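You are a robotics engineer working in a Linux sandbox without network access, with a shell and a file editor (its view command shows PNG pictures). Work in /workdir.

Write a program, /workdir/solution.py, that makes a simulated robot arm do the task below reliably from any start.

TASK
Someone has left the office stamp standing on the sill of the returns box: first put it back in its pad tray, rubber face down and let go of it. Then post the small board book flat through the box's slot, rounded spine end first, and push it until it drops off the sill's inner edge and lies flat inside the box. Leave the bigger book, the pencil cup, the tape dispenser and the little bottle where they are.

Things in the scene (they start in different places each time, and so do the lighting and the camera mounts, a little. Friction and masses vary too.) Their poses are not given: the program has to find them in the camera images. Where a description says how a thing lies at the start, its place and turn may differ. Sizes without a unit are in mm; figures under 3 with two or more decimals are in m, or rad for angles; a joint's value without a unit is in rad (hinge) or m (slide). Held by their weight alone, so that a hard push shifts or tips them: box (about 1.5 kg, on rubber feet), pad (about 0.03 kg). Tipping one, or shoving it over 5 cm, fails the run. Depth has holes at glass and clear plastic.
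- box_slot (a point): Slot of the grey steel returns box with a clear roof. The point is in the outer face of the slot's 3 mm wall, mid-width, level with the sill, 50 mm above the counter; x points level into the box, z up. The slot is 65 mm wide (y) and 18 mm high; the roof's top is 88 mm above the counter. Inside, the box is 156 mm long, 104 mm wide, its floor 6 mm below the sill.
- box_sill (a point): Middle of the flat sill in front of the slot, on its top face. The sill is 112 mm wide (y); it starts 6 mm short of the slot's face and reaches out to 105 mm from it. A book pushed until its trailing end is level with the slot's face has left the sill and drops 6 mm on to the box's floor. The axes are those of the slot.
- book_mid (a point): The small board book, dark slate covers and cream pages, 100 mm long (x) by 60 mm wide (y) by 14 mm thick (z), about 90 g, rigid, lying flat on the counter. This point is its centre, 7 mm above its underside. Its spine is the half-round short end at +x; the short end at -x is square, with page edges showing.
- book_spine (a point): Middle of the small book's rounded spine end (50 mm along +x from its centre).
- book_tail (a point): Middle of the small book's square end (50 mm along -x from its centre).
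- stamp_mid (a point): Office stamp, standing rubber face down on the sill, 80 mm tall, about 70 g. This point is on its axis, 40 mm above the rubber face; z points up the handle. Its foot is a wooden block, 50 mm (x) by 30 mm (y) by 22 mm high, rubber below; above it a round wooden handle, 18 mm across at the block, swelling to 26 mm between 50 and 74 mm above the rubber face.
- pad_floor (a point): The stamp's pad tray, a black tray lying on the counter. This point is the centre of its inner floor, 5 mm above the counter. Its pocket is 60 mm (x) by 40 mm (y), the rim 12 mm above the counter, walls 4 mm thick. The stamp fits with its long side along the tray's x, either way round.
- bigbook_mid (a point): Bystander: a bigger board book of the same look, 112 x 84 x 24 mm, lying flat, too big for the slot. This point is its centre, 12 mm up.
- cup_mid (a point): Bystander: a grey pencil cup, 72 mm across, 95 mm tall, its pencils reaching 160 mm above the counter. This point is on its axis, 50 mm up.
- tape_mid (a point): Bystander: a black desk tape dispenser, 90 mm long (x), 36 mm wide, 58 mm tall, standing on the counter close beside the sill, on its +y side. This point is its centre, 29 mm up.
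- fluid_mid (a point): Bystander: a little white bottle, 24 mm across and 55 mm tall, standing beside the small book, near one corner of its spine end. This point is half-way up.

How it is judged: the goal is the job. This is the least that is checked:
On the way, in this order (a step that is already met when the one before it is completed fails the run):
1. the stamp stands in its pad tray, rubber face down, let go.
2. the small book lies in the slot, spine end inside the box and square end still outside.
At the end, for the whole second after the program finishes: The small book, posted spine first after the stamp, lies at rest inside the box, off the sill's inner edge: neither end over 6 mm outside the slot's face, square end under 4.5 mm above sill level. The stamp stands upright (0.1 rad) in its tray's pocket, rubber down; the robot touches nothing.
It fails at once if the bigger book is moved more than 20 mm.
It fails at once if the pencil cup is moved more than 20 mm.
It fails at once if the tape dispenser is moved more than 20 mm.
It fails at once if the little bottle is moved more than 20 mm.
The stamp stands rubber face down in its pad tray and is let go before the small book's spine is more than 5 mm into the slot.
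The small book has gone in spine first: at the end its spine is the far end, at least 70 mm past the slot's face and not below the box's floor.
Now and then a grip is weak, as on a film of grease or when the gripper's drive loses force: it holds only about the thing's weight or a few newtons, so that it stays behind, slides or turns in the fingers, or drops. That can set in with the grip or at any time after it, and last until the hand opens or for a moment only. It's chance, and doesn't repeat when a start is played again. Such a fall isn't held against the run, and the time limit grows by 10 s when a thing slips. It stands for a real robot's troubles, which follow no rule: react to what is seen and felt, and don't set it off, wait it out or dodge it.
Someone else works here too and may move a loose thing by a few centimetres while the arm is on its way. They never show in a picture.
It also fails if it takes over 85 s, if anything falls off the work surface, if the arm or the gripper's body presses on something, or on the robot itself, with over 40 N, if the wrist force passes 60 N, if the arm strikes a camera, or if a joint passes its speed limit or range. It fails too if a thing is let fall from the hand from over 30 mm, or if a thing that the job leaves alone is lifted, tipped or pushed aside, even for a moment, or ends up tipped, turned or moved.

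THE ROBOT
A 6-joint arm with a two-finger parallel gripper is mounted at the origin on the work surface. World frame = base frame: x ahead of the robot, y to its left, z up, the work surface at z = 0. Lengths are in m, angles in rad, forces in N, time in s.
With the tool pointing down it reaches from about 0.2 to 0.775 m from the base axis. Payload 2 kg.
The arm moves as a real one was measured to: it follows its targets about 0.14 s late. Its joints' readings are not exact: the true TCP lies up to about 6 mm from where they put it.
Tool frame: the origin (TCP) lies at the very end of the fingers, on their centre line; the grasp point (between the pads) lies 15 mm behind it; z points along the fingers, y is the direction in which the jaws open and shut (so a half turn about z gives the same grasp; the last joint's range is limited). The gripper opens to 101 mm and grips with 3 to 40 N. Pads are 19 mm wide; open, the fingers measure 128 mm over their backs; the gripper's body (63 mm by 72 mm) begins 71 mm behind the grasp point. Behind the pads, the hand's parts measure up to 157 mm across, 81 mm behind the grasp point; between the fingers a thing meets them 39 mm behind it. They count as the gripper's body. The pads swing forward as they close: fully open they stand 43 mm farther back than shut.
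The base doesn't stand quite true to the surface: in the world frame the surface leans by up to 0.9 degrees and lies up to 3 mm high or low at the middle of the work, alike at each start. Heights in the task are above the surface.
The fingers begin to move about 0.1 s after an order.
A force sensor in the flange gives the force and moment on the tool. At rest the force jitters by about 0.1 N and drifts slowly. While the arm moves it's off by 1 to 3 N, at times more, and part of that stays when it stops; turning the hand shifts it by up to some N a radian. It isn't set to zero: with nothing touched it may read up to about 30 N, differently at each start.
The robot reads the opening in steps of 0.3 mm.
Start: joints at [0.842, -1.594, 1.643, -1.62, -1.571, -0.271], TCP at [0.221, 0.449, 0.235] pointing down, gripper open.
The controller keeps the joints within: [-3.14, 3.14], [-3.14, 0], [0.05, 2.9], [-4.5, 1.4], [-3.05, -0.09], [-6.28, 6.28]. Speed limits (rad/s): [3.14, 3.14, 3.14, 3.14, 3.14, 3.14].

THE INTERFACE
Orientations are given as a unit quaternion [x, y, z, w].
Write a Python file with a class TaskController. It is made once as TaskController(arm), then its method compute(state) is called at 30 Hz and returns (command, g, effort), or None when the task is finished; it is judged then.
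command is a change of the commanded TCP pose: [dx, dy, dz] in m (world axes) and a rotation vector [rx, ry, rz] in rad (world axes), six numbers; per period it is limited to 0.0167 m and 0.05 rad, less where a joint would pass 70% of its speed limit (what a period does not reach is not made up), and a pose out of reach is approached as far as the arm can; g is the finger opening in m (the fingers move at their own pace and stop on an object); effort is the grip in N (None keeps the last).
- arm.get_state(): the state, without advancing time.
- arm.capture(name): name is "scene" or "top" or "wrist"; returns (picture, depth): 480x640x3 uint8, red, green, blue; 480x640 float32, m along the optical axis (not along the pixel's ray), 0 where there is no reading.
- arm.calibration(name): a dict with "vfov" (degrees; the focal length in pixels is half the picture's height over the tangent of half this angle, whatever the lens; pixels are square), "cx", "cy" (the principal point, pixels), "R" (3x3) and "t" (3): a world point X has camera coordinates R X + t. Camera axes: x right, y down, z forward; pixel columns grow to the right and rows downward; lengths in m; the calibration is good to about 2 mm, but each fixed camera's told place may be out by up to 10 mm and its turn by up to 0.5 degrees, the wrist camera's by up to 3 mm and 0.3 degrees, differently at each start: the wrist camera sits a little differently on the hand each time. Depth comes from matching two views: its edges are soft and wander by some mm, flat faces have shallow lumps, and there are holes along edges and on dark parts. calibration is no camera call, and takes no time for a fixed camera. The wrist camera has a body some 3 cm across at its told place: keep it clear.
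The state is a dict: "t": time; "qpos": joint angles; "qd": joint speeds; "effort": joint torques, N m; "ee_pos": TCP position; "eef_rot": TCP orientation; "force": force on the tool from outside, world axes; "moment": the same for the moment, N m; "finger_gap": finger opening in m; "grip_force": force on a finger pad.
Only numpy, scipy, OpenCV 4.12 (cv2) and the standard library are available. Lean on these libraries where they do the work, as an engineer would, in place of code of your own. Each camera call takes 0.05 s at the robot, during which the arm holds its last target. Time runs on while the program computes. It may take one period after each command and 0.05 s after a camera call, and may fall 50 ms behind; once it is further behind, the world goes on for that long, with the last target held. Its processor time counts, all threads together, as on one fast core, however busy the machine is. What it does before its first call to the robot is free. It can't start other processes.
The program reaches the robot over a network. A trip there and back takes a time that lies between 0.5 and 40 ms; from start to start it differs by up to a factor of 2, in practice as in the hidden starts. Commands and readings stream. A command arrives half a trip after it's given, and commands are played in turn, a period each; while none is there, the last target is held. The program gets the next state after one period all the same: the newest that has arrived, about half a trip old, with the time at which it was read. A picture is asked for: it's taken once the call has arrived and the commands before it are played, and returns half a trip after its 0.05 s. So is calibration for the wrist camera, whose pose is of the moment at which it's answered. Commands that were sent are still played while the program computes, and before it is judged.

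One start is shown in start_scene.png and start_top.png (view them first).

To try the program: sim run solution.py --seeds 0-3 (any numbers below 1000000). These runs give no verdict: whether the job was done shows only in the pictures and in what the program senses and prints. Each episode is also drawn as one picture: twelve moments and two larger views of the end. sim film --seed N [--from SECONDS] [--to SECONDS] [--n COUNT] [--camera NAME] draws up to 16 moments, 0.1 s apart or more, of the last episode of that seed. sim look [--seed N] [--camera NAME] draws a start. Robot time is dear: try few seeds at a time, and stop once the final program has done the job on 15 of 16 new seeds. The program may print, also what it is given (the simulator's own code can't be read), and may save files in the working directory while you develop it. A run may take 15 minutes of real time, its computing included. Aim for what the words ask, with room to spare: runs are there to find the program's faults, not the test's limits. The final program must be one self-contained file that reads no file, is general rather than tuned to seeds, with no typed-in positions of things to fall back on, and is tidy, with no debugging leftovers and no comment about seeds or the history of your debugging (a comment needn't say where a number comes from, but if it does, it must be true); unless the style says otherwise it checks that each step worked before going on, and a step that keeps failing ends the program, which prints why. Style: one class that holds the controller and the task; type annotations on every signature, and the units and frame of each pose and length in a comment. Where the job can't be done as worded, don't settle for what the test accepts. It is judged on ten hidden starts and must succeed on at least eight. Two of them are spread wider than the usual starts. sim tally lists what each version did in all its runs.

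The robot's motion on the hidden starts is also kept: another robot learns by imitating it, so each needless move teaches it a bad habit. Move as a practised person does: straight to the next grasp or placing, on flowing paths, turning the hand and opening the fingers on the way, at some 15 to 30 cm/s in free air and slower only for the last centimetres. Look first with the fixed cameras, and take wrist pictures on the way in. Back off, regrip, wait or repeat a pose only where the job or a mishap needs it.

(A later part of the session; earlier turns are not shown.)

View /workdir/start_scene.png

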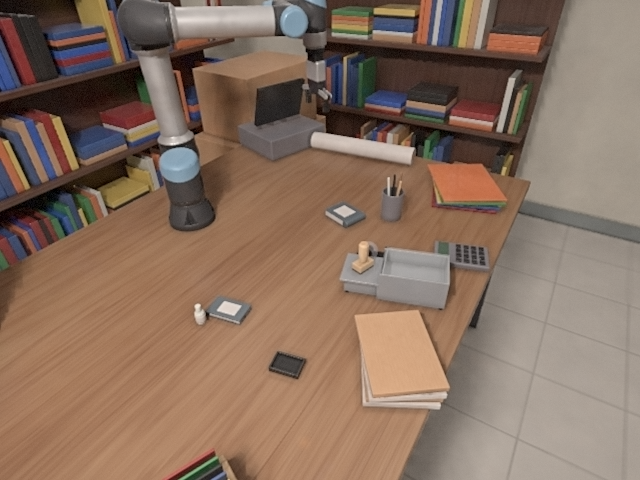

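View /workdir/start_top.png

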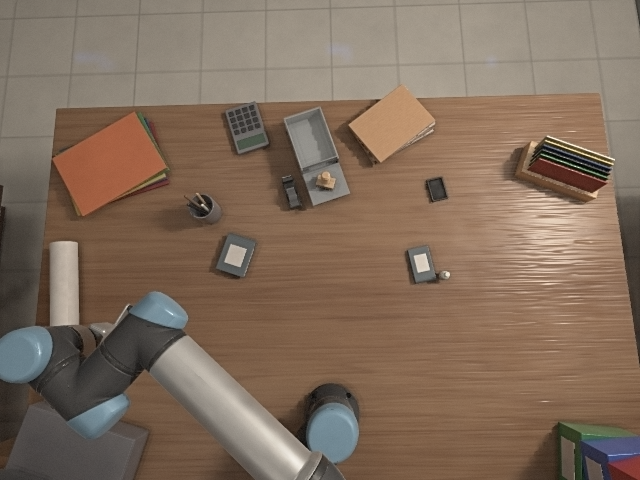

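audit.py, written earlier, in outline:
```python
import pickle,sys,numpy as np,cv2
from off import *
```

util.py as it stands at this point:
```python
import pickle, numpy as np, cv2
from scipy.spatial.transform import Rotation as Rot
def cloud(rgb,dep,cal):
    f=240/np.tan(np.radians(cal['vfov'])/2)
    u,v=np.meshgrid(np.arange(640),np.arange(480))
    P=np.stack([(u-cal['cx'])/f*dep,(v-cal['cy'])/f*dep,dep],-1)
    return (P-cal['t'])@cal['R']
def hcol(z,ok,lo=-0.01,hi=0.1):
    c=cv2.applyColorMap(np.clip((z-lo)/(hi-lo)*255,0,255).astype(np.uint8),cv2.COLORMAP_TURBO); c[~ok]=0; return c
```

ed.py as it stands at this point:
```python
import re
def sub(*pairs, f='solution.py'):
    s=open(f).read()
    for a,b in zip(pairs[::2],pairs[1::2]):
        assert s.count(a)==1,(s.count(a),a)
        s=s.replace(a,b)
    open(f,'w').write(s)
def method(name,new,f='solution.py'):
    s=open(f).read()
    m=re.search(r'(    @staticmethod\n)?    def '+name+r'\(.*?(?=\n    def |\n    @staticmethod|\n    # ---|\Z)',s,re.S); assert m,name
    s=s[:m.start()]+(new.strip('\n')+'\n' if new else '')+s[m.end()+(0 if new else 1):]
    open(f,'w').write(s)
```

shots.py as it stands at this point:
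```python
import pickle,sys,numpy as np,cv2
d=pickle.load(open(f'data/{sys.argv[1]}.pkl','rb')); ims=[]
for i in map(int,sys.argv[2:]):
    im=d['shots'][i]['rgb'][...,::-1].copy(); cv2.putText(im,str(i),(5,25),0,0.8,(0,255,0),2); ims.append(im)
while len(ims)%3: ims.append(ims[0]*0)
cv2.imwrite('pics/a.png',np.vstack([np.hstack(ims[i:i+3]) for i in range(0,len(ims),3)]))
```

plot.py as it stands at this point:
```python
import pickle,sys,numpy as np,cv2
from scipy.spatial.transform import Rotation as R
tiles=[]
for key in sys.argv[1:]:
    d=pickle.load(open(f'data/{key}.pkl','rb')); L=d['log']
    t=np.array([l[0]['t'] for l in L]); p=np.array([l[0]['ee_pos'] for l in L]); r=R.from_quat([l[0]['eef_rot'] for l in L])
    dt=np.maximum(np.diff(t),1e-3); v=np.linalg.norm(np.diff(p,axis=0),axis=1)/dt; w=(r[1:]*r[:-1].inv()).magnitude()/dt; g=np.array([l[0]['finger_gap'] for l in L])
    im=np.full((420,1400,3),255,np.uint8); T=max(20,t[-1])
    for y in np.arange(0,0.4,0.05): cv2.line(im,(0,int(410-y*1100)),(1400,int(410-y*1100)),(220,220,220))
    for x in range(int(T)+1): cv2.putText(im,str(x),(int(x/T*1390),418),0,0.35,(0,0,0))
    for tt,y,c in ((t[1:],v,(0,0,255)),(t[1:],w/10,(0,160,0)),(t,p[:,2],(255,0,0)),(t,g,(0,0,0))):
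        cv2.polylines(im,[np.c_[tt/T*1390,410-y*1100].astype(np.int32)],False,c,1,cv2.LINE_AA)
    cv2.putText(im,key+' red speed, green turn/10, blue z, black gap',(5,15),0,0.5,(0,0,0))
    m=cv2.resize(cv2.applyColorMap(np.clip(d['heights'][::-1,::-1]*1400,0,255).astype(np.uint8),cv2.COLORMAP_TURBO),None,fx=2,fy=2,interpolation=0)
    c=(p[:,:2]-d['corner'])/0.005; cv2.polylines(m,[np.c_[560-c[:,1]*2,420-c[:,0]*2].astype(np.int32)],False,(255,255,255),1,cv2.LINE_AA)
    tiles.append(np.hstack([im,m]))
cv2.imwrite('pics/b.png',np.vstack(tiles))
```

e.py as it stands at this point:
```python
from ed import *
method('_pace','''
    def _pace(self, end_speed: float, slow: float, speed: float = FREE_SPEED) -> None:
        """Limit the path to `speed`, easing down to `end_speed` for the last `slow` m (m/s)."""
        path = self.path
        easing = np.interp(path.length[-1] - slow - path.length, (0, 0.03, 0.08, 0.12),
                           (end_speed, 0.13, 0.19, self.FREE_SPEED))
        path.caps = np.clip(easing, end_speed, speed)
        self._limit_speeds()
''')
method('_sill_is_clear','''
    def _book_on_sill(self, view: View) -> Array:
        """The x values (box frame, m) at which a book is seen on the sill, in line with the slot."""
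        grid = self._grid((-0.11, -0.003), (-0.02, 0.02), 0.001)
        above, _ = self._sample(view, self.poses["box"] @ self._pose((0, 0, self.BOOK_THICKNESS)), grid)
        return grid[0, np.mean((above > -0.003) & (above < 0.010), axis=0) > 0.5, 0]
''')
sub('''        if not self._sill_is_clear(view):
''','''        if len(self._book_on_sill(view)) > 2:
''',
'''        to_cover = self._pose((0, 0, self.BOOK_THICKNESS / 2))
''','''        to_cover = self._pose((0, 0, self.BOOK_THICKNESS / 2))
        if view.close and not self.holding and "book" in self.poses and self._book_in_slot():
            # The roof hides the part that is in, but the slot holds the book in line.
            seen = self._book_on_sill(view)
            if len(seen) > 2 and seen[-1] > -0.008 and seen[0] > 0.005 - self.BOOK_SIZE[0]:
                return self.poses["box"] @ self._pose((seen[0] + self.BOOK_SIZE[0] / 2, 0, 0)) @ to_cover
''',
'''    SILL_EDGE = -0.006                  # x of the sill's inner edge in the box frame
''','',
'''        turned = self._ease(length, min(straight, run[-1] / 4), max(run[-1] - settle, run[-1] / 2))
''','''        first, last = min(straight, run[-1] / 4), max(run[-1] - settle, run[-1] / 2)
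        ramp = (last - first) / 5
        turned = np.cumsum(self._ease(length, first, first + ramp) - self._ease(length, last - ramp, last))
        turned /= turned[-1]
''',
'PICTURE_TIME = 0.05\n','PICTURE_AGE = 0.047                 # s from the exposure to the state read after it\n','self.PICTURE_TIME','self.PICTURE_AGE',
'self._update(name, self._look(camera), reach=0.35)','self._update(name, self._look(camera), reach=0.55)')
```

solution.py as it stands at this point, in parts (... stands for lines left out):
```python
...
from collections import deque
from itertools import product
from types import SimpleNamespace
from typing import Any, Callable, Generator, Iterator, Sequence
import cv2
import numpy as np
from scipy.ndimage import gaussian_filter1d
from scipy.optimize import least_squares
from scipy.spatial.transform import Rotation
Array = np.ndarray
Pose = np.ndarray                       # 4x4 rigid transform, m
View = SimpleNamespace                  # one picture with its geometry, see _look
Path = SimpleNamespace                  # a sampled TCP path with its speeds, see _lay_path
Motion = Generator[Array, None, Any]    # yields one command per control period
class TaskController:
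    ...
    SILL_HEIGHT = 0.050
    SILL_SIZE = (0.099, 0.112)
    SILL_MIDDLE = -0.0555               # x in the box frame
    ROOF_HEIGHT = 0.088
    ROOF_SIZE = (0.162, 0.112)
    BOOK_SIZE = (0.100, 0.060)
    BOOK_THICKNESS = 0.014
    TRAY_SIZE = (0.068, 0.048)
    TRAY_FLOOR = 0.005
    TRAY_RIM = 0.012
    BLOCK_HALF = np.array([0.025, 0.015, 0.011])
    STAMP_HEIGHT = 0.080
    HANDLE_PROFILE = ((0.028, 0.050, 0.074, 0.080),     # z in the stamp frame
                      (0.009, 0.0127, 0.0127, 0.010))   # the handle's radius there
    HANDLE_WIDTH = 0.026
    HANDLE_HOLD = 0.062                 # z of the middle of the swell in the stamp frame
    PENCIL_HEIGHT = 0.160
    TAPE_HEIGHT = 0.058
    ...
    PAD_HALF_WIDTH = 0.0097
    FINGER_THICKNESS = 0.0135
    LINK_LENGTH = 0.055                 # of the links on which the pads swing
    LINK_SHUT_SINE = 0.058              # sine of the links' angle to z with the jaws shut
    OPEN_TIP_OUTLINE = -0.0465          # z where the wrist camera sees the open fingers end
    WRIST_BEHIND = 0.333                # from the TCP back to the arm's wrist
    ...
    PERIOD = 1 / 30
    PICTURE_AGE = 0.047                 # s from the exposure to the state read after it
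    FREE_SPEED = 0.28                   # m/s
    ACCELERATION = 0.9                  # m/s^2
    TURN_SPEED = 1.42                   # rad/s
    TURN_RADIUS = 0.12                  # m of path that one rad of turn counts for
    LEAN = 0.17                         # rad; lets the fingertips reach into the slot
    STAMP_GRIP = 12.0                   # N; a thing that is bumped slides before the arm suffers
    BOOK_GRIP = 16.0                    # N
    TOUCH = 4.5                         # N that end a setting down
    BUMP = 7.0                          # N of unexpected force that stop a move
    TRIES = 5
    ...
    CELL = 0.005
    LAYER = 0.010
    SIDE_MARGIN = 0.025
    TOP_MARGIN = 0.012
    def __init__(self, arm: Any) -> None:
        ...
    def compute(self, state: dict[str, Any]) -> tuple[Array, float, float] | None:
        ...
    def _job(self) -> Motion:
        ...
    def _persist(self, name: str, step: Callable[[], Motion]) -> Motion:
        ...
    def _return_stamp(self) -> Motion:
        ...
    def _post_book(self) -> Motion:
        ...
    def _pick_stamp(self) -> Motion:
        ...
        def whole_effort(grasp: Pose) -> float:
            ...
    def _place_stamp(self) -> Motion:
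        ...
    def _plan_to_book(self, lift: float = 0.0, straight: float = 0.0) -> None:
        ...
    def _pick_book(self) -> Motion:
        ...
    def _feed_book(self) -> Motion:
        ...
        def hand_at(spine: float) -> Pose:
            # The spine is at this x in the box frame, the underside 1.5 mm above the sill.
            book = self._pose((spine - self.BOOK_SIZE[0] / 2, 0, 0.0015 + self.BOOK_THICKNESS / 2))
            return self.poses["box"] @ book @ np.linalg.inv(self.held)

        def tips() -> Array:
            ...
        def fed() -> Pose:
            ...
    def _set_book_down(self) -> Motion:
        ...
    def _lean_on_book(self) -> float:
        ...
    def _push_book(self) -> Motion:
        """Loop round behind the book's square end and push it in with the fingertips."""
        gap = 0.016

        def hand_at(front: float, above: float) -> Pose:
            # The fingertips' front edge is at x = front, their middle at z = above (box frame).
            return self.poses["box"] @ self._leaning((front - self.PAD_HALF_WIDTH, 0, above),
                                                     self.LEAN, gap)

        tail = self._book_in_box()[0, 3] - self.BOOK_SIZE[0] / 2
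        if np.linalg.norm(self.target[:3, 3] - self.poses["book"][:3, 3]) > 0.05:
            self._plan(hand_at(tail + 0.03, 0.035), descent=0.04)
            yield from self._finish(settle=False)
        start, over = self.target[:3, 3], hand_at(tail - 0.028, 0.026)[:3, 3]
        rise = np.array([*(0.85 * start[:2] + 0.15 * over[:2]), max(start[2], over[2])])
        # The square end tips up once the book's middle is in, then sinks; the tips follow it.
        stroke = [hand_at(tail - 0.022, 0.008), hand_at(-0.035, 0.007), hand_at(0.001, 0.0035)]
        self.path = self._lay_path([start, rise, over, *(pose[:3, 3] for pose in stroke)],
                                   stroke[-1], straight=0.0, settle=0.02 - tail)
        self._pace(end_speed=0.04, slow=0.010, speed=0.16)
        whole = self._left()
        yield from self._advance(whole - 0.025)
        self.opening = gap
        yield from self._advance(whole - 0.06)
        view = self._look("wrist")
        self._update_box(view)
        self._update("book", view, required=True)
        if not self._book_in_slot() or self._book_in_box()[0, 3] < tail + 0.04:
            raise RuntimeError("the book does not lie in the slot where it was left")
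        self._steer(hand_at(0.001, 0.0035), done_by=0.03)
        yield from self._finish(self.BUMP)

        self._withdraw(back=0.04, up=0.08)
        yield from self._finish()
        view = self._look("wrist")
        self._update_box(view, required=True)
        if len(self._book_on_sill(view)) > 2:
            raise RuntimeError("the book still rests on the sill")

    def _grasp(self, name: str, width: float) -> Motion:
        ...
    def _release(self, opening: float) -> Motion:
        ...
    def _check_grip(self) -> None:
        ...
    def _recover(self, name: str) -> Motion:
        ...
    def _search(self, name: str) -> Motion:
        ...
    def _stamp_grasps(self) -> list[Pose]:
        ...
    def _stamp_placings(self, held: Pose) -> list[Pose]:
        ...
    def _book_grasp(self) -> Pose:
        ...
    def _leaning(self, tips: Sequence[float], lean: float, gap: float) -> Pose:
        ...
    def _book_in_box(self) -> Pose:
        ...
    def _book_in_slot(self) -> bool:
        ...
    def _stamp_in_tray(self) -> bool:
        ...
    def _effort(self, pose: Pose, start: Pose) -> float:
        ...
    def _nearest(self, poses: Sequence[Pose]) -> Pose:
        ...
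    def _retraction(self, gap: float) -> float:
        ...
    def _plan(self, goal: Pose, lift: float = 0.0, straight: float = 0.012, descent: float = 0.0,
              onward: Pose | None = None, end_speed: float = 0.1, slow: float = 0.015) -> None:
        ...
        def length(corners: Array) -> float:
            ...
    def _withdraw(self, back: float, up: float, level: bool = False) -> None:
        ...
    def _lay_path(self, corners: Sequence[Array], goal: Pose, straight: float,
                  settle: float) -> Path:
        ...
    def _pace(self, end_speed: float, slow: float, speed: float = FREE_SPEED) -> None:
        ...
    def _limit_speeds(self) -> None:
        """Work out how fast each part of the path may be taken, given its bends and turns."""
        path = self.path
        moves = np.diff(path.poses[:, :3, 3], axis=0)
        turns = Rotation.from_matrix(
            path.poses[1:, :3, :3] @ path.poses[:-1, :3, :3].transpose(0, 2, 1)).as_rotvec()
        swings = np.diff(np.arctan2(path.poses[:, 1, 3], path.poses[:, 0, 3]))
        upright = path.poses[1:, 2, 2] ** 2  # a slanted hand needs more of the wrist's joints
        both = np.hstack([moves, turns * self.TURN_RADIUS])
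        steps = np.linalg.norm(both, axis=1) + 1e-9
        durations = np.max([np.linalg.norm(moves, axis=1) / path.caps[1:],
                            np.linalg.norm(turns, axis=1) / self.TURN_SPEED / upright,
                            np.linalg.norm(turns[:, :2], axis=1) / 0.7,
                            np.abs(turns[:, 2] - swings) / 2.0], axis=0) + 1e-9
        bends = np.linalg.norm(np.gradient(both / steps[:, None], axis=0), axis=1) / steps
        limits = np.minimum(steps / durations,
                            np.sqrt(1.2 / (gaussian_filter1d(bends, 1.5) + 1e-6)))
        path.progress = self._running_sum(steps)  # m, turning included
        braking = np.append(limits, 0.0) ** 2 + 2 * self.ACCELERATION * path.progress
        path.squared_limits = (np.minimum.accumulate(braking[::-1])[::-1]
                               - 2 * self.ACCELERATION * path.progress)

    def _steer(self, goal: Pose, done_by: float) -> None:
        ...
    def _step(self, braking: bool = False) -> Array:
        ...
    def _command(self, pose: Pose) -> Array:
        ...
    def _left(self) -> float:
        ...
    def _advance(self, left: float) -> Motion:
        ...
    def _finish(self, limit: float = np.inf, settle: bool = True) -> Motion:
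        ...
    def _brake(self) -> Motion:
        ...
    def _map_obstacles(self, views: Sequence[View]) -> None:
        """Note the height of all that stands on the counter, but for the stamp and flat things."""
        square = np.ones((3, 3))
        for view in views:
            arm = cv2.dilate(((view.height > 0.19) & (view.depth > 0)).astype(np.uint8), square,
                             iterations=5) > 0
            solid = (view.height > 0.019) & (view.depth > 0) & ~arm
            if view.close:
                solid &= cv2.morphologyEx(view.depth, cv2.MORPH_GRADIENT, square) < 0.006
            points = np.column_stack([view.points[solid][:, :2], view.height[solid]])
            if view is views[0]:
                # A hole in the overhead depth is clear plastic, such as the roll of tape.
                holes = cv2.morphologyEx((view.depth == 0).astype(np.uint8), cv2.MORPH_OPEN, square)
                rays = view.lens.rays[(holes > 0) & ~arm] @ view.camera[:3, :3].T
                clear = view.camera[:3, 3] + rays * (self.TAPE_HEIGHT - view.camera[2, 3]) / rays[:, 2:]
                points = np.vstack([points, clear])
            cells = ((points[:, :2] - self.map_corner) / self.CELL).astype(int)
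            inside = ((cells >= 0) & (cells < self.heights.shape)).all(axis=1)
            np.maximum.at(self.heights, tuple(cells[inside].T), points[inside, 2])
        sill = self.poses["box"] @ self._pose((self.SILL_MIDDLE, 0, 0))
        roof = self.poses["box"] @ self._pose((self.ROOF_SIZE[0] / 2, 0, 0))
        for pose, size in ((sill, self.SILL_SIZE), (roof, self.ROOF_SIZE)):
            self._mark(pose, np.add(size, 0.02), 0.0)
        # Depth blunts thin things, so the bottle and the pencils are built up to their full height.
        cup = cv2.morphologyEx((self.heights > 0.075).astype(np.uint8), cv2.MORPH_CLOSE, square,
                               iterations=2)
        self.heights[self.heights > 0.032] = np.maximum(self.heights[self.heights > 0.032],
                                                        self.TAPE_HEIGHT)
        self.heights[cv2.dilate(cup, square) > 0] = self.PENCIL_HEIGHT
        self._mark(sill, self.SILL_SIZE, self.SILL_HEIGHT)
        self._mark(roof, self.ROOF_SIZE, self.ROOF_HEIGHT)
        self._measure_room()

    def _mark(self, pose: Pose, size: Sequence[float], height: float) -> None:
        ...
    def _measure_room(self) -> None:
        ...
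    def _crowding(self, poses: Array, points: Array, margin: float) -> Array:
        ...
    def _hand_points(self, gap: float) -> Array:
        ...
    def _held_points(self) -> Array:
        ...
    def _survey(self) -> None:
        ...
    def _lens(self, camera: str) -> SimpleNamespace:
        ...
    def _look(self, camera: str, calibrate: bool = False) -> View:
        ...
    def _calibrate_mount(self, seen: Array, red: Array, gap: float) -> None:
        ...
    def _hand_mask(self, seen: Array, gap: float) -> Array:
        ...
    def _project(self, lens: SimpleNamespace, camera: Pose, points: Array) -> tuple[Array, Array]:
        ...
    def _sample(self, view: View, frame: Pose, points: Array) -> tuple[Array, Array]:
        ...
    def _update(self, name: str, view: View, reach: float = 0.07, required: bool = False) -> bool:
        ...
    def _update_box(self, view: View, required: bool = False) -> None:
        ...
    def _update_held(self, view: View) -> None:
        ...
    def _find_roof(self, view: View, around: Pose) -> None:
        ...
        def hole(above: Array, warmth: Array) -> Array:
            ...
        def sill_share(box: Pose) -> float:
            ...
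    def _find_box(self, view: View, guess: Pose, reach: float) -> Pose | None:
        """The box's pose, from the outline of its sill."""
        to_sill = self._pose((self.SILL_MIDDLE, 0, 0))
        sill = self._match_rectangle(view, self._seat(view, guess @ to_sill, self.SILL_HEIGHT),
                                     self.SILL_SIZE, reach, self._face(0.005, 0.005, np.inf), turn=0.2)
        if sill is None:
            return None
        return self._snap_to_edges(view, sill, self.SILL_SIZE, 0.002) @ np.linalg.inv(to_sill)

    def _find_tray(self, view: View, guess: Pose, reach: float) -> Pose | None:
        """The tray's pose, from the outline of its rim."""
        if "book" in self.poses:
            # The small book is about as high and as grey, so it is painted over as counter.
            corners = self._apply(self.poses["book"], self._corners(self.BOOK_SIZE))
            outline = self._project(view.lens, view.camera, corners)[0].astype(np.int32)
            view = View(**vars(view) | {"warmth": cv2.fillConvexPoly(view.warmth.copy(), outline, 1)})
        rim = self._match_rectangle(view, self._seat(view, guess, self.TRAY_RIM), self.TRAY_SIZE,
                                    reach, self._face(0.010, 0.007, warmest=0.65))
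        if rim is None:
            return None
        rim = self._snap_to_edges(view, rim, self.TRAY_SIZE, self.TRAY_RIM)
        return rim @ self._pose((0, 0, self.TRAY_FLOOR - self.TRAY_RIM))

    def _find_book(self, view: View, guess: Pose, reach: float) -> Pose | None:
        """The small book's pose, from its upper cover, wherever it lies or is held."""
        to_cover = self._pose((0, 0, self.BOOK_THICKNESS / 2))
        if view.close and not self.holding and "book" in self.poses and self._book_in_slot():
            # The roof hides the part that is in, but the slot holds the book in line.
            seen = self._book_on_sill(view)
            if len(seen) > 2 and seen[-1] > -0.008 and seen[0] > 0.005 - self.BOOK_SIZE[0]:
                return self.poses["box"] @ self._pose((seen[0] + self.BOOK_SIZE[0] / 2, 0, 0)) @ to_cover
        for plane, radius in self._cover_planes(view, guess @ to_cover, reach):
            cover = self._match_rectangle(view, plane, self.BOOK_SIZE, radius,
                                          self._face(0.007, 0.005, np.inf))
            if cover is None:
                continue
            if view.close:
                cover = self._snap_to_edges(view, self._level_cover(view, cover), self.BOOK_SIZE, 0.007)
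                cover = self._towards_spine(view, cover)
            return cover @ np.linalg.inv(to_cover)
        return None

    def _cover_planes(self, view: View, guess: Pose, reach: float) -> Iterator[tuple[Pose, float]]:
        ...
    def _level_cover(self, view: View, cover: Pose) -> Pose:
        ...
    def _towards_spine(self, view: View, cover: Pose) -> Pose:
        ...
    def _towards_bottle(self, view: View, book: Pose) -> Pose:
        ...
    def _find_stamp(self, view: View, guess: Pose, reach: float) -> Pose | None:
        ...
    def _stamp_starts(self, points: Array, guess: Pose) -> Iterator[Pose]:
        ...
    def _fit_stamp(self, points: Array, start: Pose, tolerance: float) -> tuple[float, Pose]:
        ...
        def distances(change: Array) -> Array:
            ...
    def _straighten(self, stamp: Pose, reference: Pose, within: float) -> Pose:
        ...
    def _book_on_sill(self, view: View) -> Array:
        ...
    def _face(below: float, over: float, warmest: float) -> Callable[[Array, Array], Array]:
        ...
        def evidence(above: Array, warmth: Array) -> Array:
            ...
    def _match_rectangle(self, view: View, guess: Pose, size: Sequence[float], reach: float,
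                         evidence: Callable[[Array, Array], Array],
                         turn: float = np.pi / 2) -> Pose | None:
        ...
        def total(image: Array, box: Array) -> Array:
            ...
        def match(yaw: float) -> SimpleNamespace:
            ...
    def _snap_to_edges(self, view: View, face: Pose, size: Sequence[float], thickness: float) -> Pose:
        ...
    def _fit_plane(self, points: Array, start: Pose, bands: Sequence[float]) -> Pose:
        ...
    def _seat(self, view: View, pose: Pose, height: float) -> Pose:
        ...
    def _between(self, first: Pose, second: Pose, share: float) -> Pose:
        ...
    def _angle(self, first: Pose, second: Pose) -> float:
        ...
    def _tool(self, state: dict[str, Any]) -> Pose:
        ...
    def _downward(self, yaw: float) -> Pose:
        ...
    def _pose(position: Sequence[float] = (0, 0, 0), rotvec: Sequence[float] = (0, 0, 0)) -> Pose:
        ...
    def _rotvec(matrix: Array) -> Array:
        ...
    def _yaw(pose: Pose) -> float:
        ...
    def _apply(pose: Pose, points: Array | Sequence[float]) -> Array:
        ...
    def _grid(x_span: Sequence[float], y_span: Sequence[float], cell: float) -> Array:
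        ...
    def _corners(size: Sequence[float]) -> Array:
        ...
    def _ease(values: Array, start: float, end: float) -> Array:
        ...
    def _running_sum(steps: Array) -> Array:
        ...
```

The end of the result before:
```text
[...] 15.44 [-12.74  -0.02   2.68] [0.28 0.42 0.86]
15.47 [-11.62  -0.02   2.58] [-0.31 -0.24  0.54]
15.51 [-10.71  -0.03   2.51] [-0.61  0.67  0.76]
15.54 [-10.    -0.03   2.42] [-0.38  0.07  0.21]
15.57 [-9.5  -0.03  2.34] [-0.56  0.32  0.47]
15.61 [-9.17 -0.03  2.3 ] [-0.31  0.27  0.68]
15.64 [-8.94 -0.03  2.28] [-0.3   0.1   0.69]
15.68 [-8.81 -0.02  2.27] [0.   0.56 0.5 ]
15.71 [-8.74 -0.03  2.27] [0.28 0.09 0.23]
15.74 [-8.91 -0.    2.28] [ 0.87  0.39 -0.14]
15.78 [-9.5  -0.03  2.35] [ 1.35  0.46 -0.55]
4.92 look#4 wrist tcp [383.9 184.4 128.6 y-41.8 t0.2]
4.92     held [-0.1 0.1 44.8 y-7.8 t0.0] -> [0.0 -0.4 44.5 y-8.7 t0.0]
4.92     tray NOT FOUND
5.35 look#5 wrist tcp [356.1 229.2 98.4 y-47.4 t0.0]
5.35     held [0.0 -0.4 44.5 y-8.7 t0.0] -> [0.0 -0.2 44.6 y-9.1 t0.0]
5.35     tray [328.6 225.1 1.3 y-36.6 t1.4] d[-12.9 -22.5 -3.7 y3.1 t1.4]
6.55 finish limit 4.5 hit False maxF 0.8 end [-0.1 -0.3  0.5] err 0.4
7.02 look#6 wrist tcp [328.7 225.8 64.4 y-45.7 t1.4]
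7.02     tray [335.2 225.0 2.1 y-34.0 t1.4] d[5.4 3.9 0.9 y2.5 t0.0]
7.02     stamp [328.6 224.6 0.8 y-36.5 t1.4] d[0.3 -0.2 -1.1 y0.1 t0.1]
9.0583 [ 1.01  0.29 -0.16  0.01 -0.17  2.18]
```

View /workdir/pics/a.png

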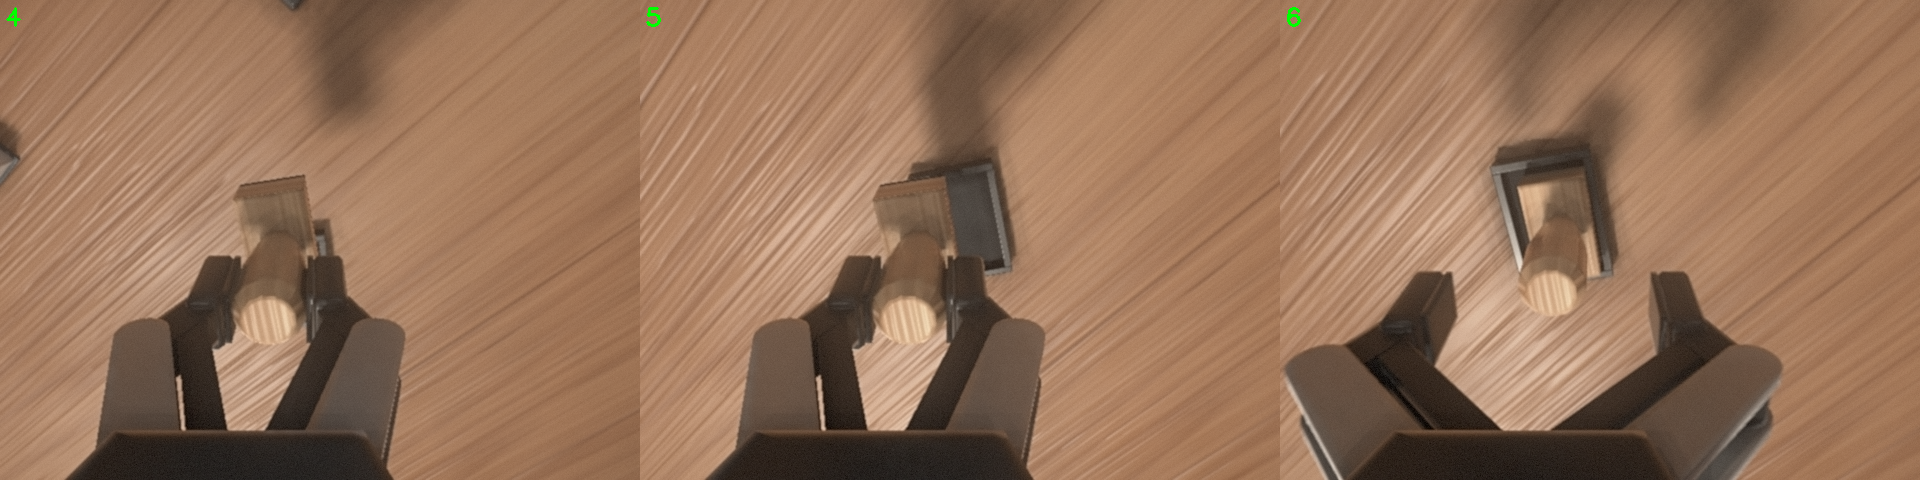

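```bash
cd /workdir; cat > v3.py <<'E'
from audit import *
from util import hcol
d=pickle.load(open('data/r87376.pkl','rb')); tiles=[]
for i in (5,6):
    c,v=replay(d,i); g=c._seat(v,c.poses['tray'],0.012); m=c._match_rectangle(v,g,c.TRAY_SIZE,0.07 if i==5 else 0.02,c._face(0.010,0.007,0.65)); s=c._snap_to_edges(v,m,c.TRAY_SIZE,0.012); print(ps(g),ps(m),ps(s))
    row=[]
    for base in (d['shots'][i]['rgb'][...,::-1],hcol(v.warmth,v.warmth>-9,0,1.2),hcol(v.height,v.depth>0,0,0.02)):
        im=cv2.resize(np.ascontiguousarray(base[120:320,190:400]),None,fx=3,fy=3)
        for P,col in ((m,(0,0,255)),(s,(255,255,255))):
            px=c._project(v.lens,v.camera,c._apply(P,c._corners(c.TRAY_SIZE)))[0]; cv2.polylines(im,[((px-[190,120])*3+1).astype(np.int32)],True,col)
        row.append(im)
    tiles.append(np.hstack(row))
cv2.imwrite('pics/a.png',np.vstack(tiles))
for key in "r37456 r73326 r14260 r95568 r56476 r37460 r51808 r87376".split():
    d=pickle.load(open(f'data/{key}.pkl','rb')); c,v=replay(d,-1); b=c._find_box(v,c.poses['box'],0.04)
    a,_=c._sample(v,b,c._grid((-0.09,-0.02),(-0.04,0.04),0.002)); 
    ib=[i for i,s in enumerate(d['shots']) if s['holding']=='book'][-1]; c2,v2=replay(d,ib); B=v2.tool@c2.held@c._pose((0,0,0.007))
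    g=c._grid((-0.06,0.0),(-0.008,0.008),0.0002); px,_=c._project(v2.lens,np.linalg.inv(B)@v2.camera,g); from scipy.ndimage import gaussian_filter1d as gf
    im=cv2.remap(d['shots'][ib]['rgb'],px,None,1).astype(float).mean(0); k=gf(im.sum(1),2,order=1).argmax(); k2=gf(im[:,0]-im[:,2],2,order=1)[:100].argmin()
    print(key,'sill',round(np.nanmedian(a)*1e3,2),'label from tail',round((k-k2)*0.2,1))
E
python3 v3.py
```

View /workdir/pics/a.png

```text
[352.9 234.2 7.9 yaw -39.7 tilt 1.4] [331.2 226.7 8.2 yaw -36.7 tilt 1.4] [328.6 225.2 8.3 yaw -36.6 tilt 1.4]
[328.6 225.3 9.2 yaw -36.6 tilt 1.4] [331.2 227.1 9.1 yaw -36.6 tilt 1.4] [335.3 225.2 9.1 yaw -34.0 tilt 1.4]
r37456 sill 0.41 label from tail 20.2
r73326 sill 0.32 label from tail 20.4
r14260 sill 0.3 label from tail 20.4
r95568 sill 0.28 label from tail 20.0
r56476 sill 0.19 label from tail 19.8
r37460 sill 0.45 label from tail 20.4
r51808 sill 0.45 label from tail 20.8
r87376 sill 0.19 label from tail 20.4
```

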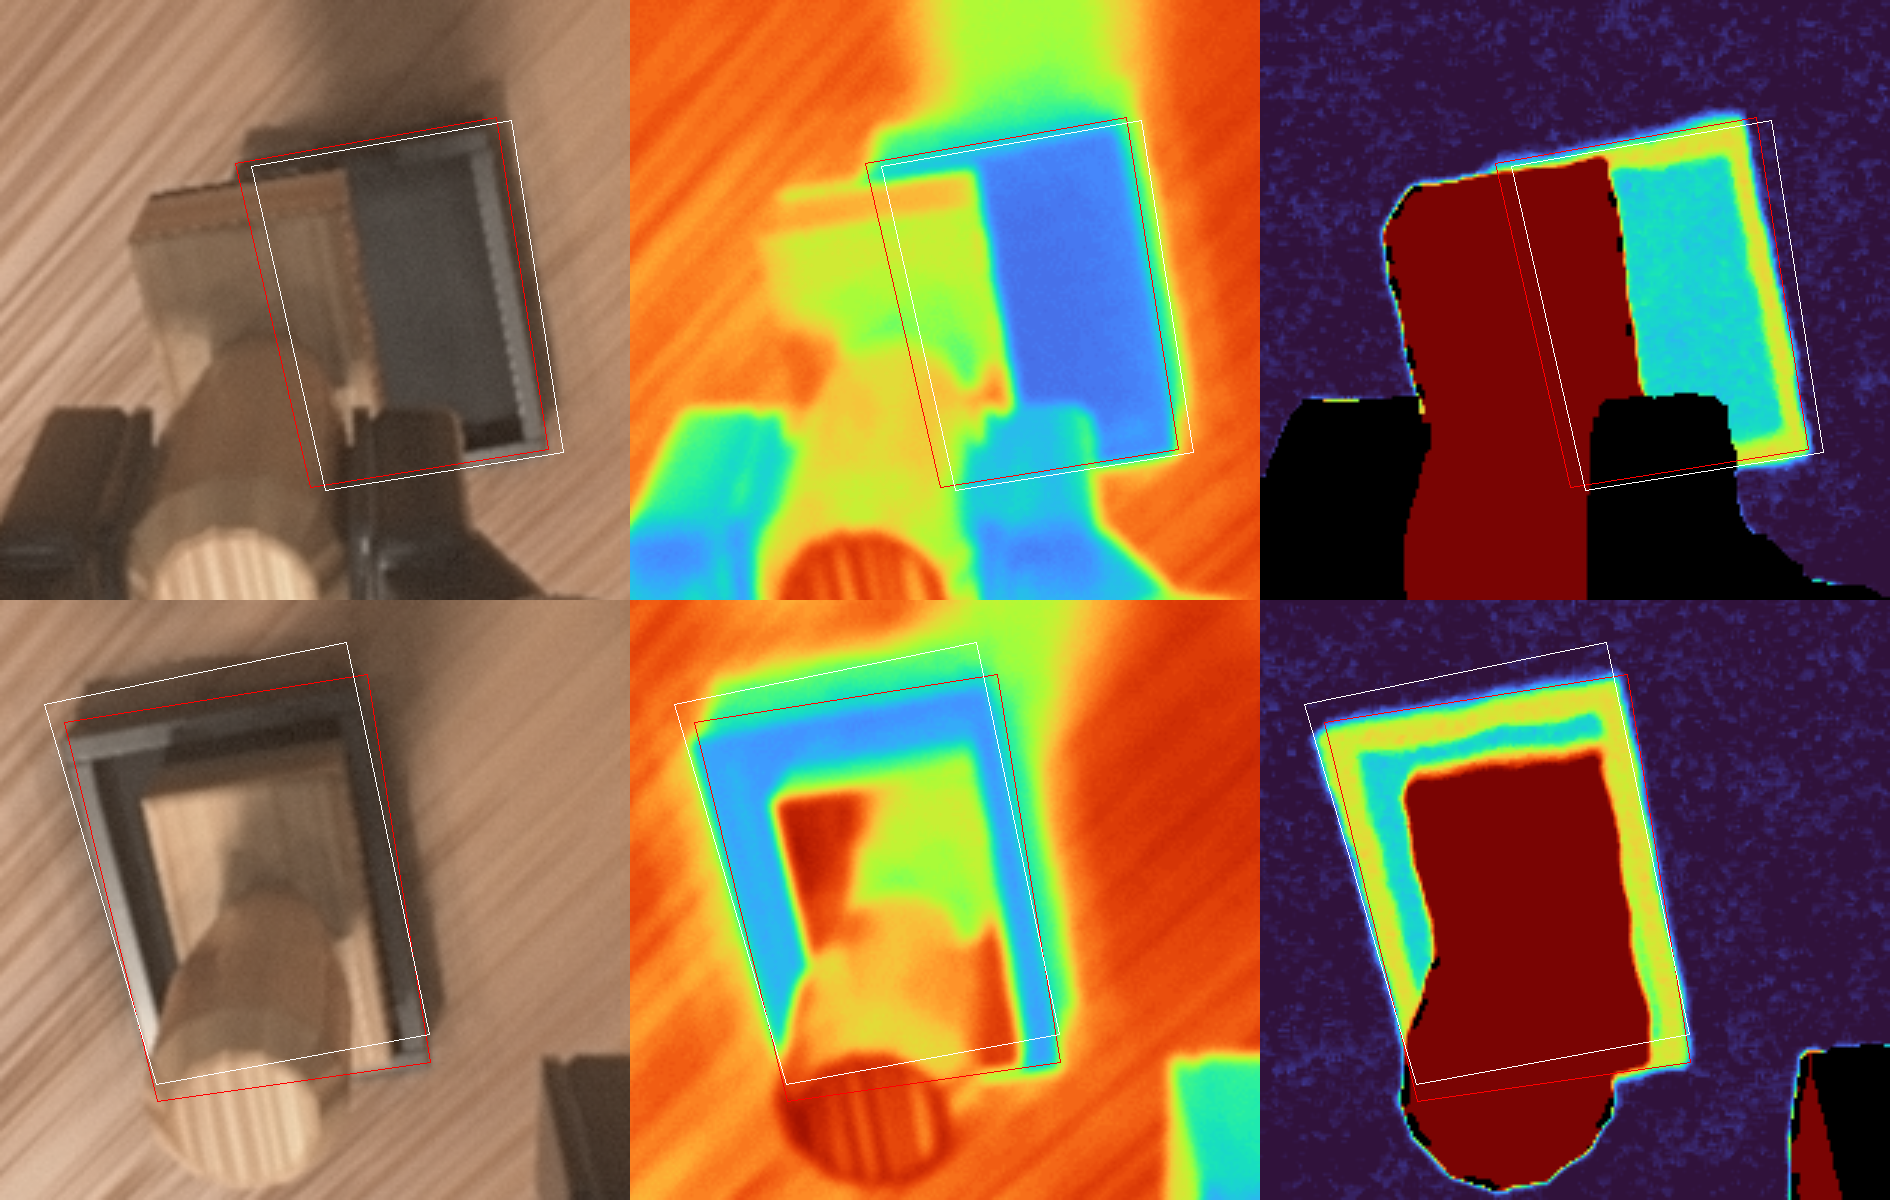

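```bash
cd /workdir; cat > e.py <<'E'
from ed import *
method('_snap_to_edges','''
    def _snap_to_edges(self, view: View, face: Pose, size: Sequence[float], drop: float,
                       side: float, by_colour: bool = False) -> Pose:
        """Slide and turn a face of this size in its plane on to its edges (wrist camera only).

        The edges are steps of `drop` in the depth; on a side turned to the camera the step's middle
        is `side` below the face (all m). Colour edges are sharper but shadows mimic them, so they
        serve, if `by_colour`, for a last small correction.
        """
        if not view.close:
            return face
        normals = np.repeat([(1, 0), (-1, 0), (0, 1), (0, -1)], 30, axis=0)
        along = np.tile(np.linspace(-0.88, 0.88, 30), 4)[:, None]
        rim = (normals + along * normals[:, ::-1]) * size / 2
        levers = rim[:, 0] * normals[:, 1] - rim[:, 1] * normals[:, 0]
        jacobian = np.column_stack([normals, levers / 0.05])
        facing = (((np.linalg.inv(face) @ view.camera)[:2, 3] - rim) * normals).sum(axis=1) > 0
        offsets = np.linspace(-0.005, 0.005, 41)
        probes = np.dstack([rim[:, None] + normals[:, None] * offsets[:, None],
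                            np.outer(facing, np.full(41, -side))])
        for colour in (False, by_colour):
            above, warmth = self._sample(view, face, probes)
            above += probes[..., 2]
            good = (np.isfinite(above[:, 0]) & (above > -0.003).any(axis=1)
                    & (above[:, -1] < -0.6 * drop) & ~(above > 0.005).any(axis=1))
            if colour:
                good &= warmth[:, 28] > warmth[:, 12] + 0.25
                profiles = np.nan_to_num(warmth)
            else:
                profiles = -np.clip(np.nan_to_num(above, nan=-drop / 2), -drop, 0) / drop
            slopes = np.maximum(gaussian_filter1d(profiles, 1.5, axis=1, order=1), 0)
            peaks = offsets[(slopes * (np.abs(offsets) < (0.002 if colour else 1))).argmax(axis=1)]
            weights = slopes ** 2 * (np.abs(offsets - peaks[:, None]) < 0.0013) + 1e-12
            found = (weights * offsets).sum(axis=1) / weights.sum(axis=1)
            if good.sum() < 10:
                break
            change = least_squares(
                lambda c: np.concatenate([jacobian[good] @ c - found[good], 0.5 * c]) * 1000,
                np.zeros(3), loss="soft_l1", f_scale=0.3, x_scale=0.001, ftol=1e-3).x
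            face = face @ self._pose((*change[:2], 0), (0, 0, change[2] / 0.05))
        return face
''')
sub('''        return self._snap_to_edges(view, sill, self.SILL_SIZE, 0.002) @ np.linalg.inv(to_sill)''',
'''        sill = self._snap_to_edges(view, sill, self.SILL_SIZE, self.SILL_HEIGHT, 0.002, by_colour=True)
        return sill @ np.linalg.inv(to_sill)''',
'self.TRAY_SIZE, self.TRAY_RIM)','self.TRAY_SIZE, self.TRAY_RIM, self.TRAY_RIM / 2)',
'''                cover = self._snap_to_edges(view, self._level_cover(view, cover), self.BOOK_SIZE, 0.007)
''','''                cover = self._snap_to_edges(view, self._level_cover(view, cover), self.BOOK_SIZE,
                                            self.BOOK_THICKNESS, self.BOOK_THICKNESS / 2)
''',
'PICTURE_AGE = 0.047','PICTURE_AGE = 0.052',
'the underside 1.5 mm above the sill','the underside 2 mm above the sill','0, 0.0015 + self.BOOK_THICKNESS','0, 0.002 + self.BOOK_THICKNESS',
'hand_at(-0.035, 0.007), hand_at(0.001, 0.0035)]','hand_at(-0.035, 0.007), hand_at(0.0012, 0.0035)]','self._steer(hand_at(0.001, 0.0035)','self._steer(hand_at(0.0012, 0.0035)',
'slow=0.010, speed=0.16)','slow=0.010, speed=0.16)\n        self.path.caps[self.path.length > self._left() + tail - 0.01] *= 0.7',
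'- swings) / 2.0]','- swings) / 1.8]',
'''                               iterations=2)
''','''                               iterations=4)
''',
'self.heights[cv2.dilate(cup, square) > 0]','self.heights[cv2.dilate(cup, cv2.getStructuringElement(cv2.MORPH_ELLIPSE, (5, 5))) > 0]')
sub('''slow=0.010, speed=0.16)\n        self.path.caps[self.path.length > self._left() + tail - 0.01] *= 0.7''','slow=0.010, speed=0.13)')
E
python3 e.py; cat > v4.py <<'E'
from audit import *
import solution
for key in sys.argv[1:]:
    d=pickle.load(open(f'data/{key}.pkl','rb')); out={'box':[],'tray':[],'book':[],'held':[]}; sags=[]
    for i,sh in enumerate(d['shots']):
        if i<2: continue
        c,v=replay(d,i); T=v.tool[:3,3]
        for n in ('box','tray','book'):
            if n==c.holding: c._update_held(v); out['held'].append(ps(c.held)); continue
            if np.linalg.norm((c.poses[n][:3,3]-T)[:2])<0.17 and (n!='book' or not c._book_in_slot()) and (n=='box' or i>3):
                out[n].append(c.finders[n](v,c.poses[n],0.07 if n!='box' else 0.04))
    print(key,'held',*out['held'])
    for n in ('box','tray','book'):
        ref=[p for p in out[n] if p is not None][-1]
        print('   ',n,*['None' if p is None else ps(np.linalg.inv(ref)@p).split(' tilt')[0]+']' for p in out[n]])
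E
python3 v4.py r37456 r73326 r14260 r95568 r56476 r37460 r51808 r87376 r15995 r29672
```

```text
r37456 held [0.3 0.0 -14.1 yaw 0.0 tilt 9.9] [0.5 0.0 -14.1 yaw 0.0 tilt 9.9]
    box [-0.9 -0.5 -0.1 yaw -0.3] [-0.1 -0.7 0.4 yaw -0.2] [-0.1 -0.2 -0.3 yaw -0.2] [1.7 0.0 0.1 yaw 0.1] [0.5 -0.0 -0.3 yaw 0.1] [0.0 0.0 0.0 yaw -0.0]
    tray [-0.3 1.1 -2.2 yaw 0.4] [-0.1 -0.3 -1.1 yaw 0.9] [0.0 -0.0 0.0 yaw 0.0]
    book [0.2 0.4 -0.1 yaw 0.1] [-0.0 0.0 0.0 yaw -0.0]
r73326 held [-0.6 0.0 -14.2 yaw 0.0 tilt 9.9] [-0.6 0.0 -14.1 yaw 0.0 tilt 9.9]
    box [1.3 -0.8 0.5 yaw -0.0] [1.4 -0.6 0.5 yaw -0.1] [0.2 -1.2 -0.1 yaw -0.1] [1.5 -0.0 -0.7 yaw -0.1] [-0.6 0.3 -0.3 yaw -0.1] [-0.0 -0.0 0.0 yaw -0.0]
    tray [0.6 -1.3 -0.2 yaw -0.8] [0.0 -0.4 0.3 yaw -0.1] [-0.0 0.0 0.0 yaw 0.0] None
    book [-0.7 -0.5 -0.0 yaw -0.2] [0.0 0.0 0.0 yaw 0.0]
r14260 held [0.4 0.0 -14.8 yaw 0.0 tilt 9.9] [0.4 0.0 -14.8 yaw 0.0 tilt 9.8]
    box [0.4 -1.6 0.5 yaw -0.3] [1.6 -1.3 0.6 yaw -0.0] [-0.1 0.2 -0.4 yaw 0.3] [1.0 -0.1 -0.1 yaw -0.2] [0.9 0.1 -0.5 yaw 0.0] [-0.0 0.0 -0.0 yaw 0.0]
    tray [-0.3 0.7 -0.9 yaw 0.7] [0.1 0.2 -0.8 yaw 0.5] [-0.0 0.0 -0.0 yaw -0.0]
    book [-0.6 1.0 0.1 yaw 0.1] [-0.0 0.0 0.0 yaw -0.0]
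r95568 held [-0.0 0.0 -14.1 yaw 0.0 tilt 9.9] [-0.1 0.0 -14.1 yaw 0.0 tilt 9.9]
    box [0.5 -1.8 0.4 yaw -0.1] [1.0 -1.3 0.5 yaw -0.0] [-0.4 -0.3 -0.1 yaw -0.2] [1.2 -0.0 0.0 yaw -0.0] [0.3 0.1 -0.5 yaw -0.1] [0.0 0.0 0.0 yaw 0.0]
    tray [-0.4 0.8 -1.3 yaw 0.1] [-0.1 0.2 -1.9 yaw 0.2] [0.0 0.0 0.0 yaw -0.0]
    book [-0.6 -0.8 -0.8 yaw 0.2] [-0.0 -0.0 0.0 yaw 0.0]
r56476 held [-0.4 0.0 -14.1 yaw 0.0 tilt 9.9] [-0.3 0.0 -14.0 yaw 0.0 tilt 9.9]
    box [0.2 -1.1 0.5 yaw -0.0] [1.2 -0.2 0.5 yaw 0.2] [-0.1 -0.1 -0.6 yaw 0.3] [0.3 0.1 -0.1 yaw 0.1] [0.2 0.4 -0.5 yaw 0.1] [0.0 0.0 0.0 yaw 0.0]
    tray [0.4 -0.6 0.1 yaw -0.1] [-0.1 -0.5 0.4 yaw -0.2] [0.0 -0.0 -0.0 yaw -0.0]
    book [0.8 0.1 0.0 yaw -0.8] [0.0 0.0 -0.0 yaw -0.0]
r37460 held [0.8 0.0 -14.8 yaw 0.0 tilt 9.9] [0.8 0.0 -14.8 yaw 0.0 tilt 9.9]
    box [1.3 -1.8 0.3 yaw -0.3] [1.9 -0.6 0.5 yaw -0.1] [1.1 -0.2 0.0 yaw 0.1] [1.2 0.0 0.2 yaw -0.0] [0.3 -0.1 -0.3 yaw -0.4] [-0.0 -0.0 0.0 yaw 0.0]
    tray [-0.7 0.1 -1.3 yaw -0.2] [-0.0 0.1 -1.4 yaw 0.1] [0.0 -0.0 0.0 yaw 0.0]
    book [0.7 0.2 -0.6 yaw -0.4] [-0.0 0.0 0.0 yaw 0.0]
r51808 held [0.4 0.0 -14.3 yaw 0.0 tilt 9.9] [0.3 0.0 -14.3 yaw 0.0 tilt 9.9]
    box [1.1 -1.6 0.6 yaw -0.2] [1.2 -1.5 0.6 yaw -0.2] [0.8 -2.2 1.3 yaw -0.0] [0.2 -0.6 -0.4 yaw -1.2] [1.6 0.2 0.2 yaw 0.0] [0.6 0.1 -0.2 yaw -0.2] [0.0 0.0 0.0 yaw 0.0]
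    tray [-0.5 -0.8 -0.5 yaw 0.2] [-0.1 -0.1 0.3 yaw 0.3] [0.0 -0.0 -0.0 yaw -0.0]
    book [-0.2 0.8 -0.4 yaw -0.1] [-0.2 0.7 -0.0 yaw -0.3] [0.2 0.4 -0.5 yaw 0.0] [0.2 0.1 -0.4 yaw -0.1] [0.0 0.0 0.0 yaw 0.0]
r87376 held [0.1 0.0 -14.7 yaw 0.0 tilt 9.9] [0.0 0.0 -14.7 yaw 0.0 tilt 9.9]
    box [-0.3 -0.6 0.6 yaw 0.1] [0.1 0.0 0.6 yaw 0.2] [1.1 0.2 -0.0 yaw -0.2] [1.1 0.4 -0.1 yaw 0.1] [-0.4 0.3 -0.5 yaw 0.1] [0.0 -0.0 0.0 yaw -0.0]
    tray None [0.1 0.0 0.5 yaw 0.8] [0.0 0.0 -0.0 yaw 0.0]
    book [0.5 -0.7 0.6 yaw 0.1] [0.0 0.0 0.0 yaw 0.0]
r15995 held [0.1 0.0 -13.8 yaw 0.0 tilt 9.9] [0.1 0.0 -13.8 yaw 0.0 tilt 9.9]
    box [-1.7 -1.1 0.7 yaw -0.1] [0.5 -1.8 0.5 yaw -0.0] [0.1 -0.2 -0.3 yaw 0.3] [1.1 0.0 0.3 yaw 0.0] [0.5 0.1 -0.2 yaw 0.2] [-0.0 0.0 0.0 yaw 0.0]
    tray None [-0.6 -0.5 -0.0 yaw -0.9] [0.0 0.0 -0.0 yaw 0.0]
    book [-0.7 2.4 -0.8 yaw -0.1] [0.0 0.0 0.0 yaw 0.0]
r29672 held [0.4 0.0 -13.7 yaw 0.0 tilt 9.9] [-0.0 0.0 -13.8 yaw 0.0 tilt 9.9]
    box [-0.1 -0.5 1.3 yaw -0.3] [1.3 -0.8 0.9 yaw -0.2] None [0.4 -0.6 -0.1 yaw -0.1] [1.4 -0.1 1.9 yaw -0.1] [-0.4 0.1 -0.2 yaw -0.3] [0.0 0.0 0.0 yaw 0.0]
    tray [-0.5 0.2 -0.3 yaw 0.2] [-0.2 0.6 0.0 yaw 1.2] [0.0 0.0 0.0 yaw -0.0]
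    book [-0.4 0.1 -0.9 yaw 0.2] [0.0 0.0 0.0 yaw 0.0]
```

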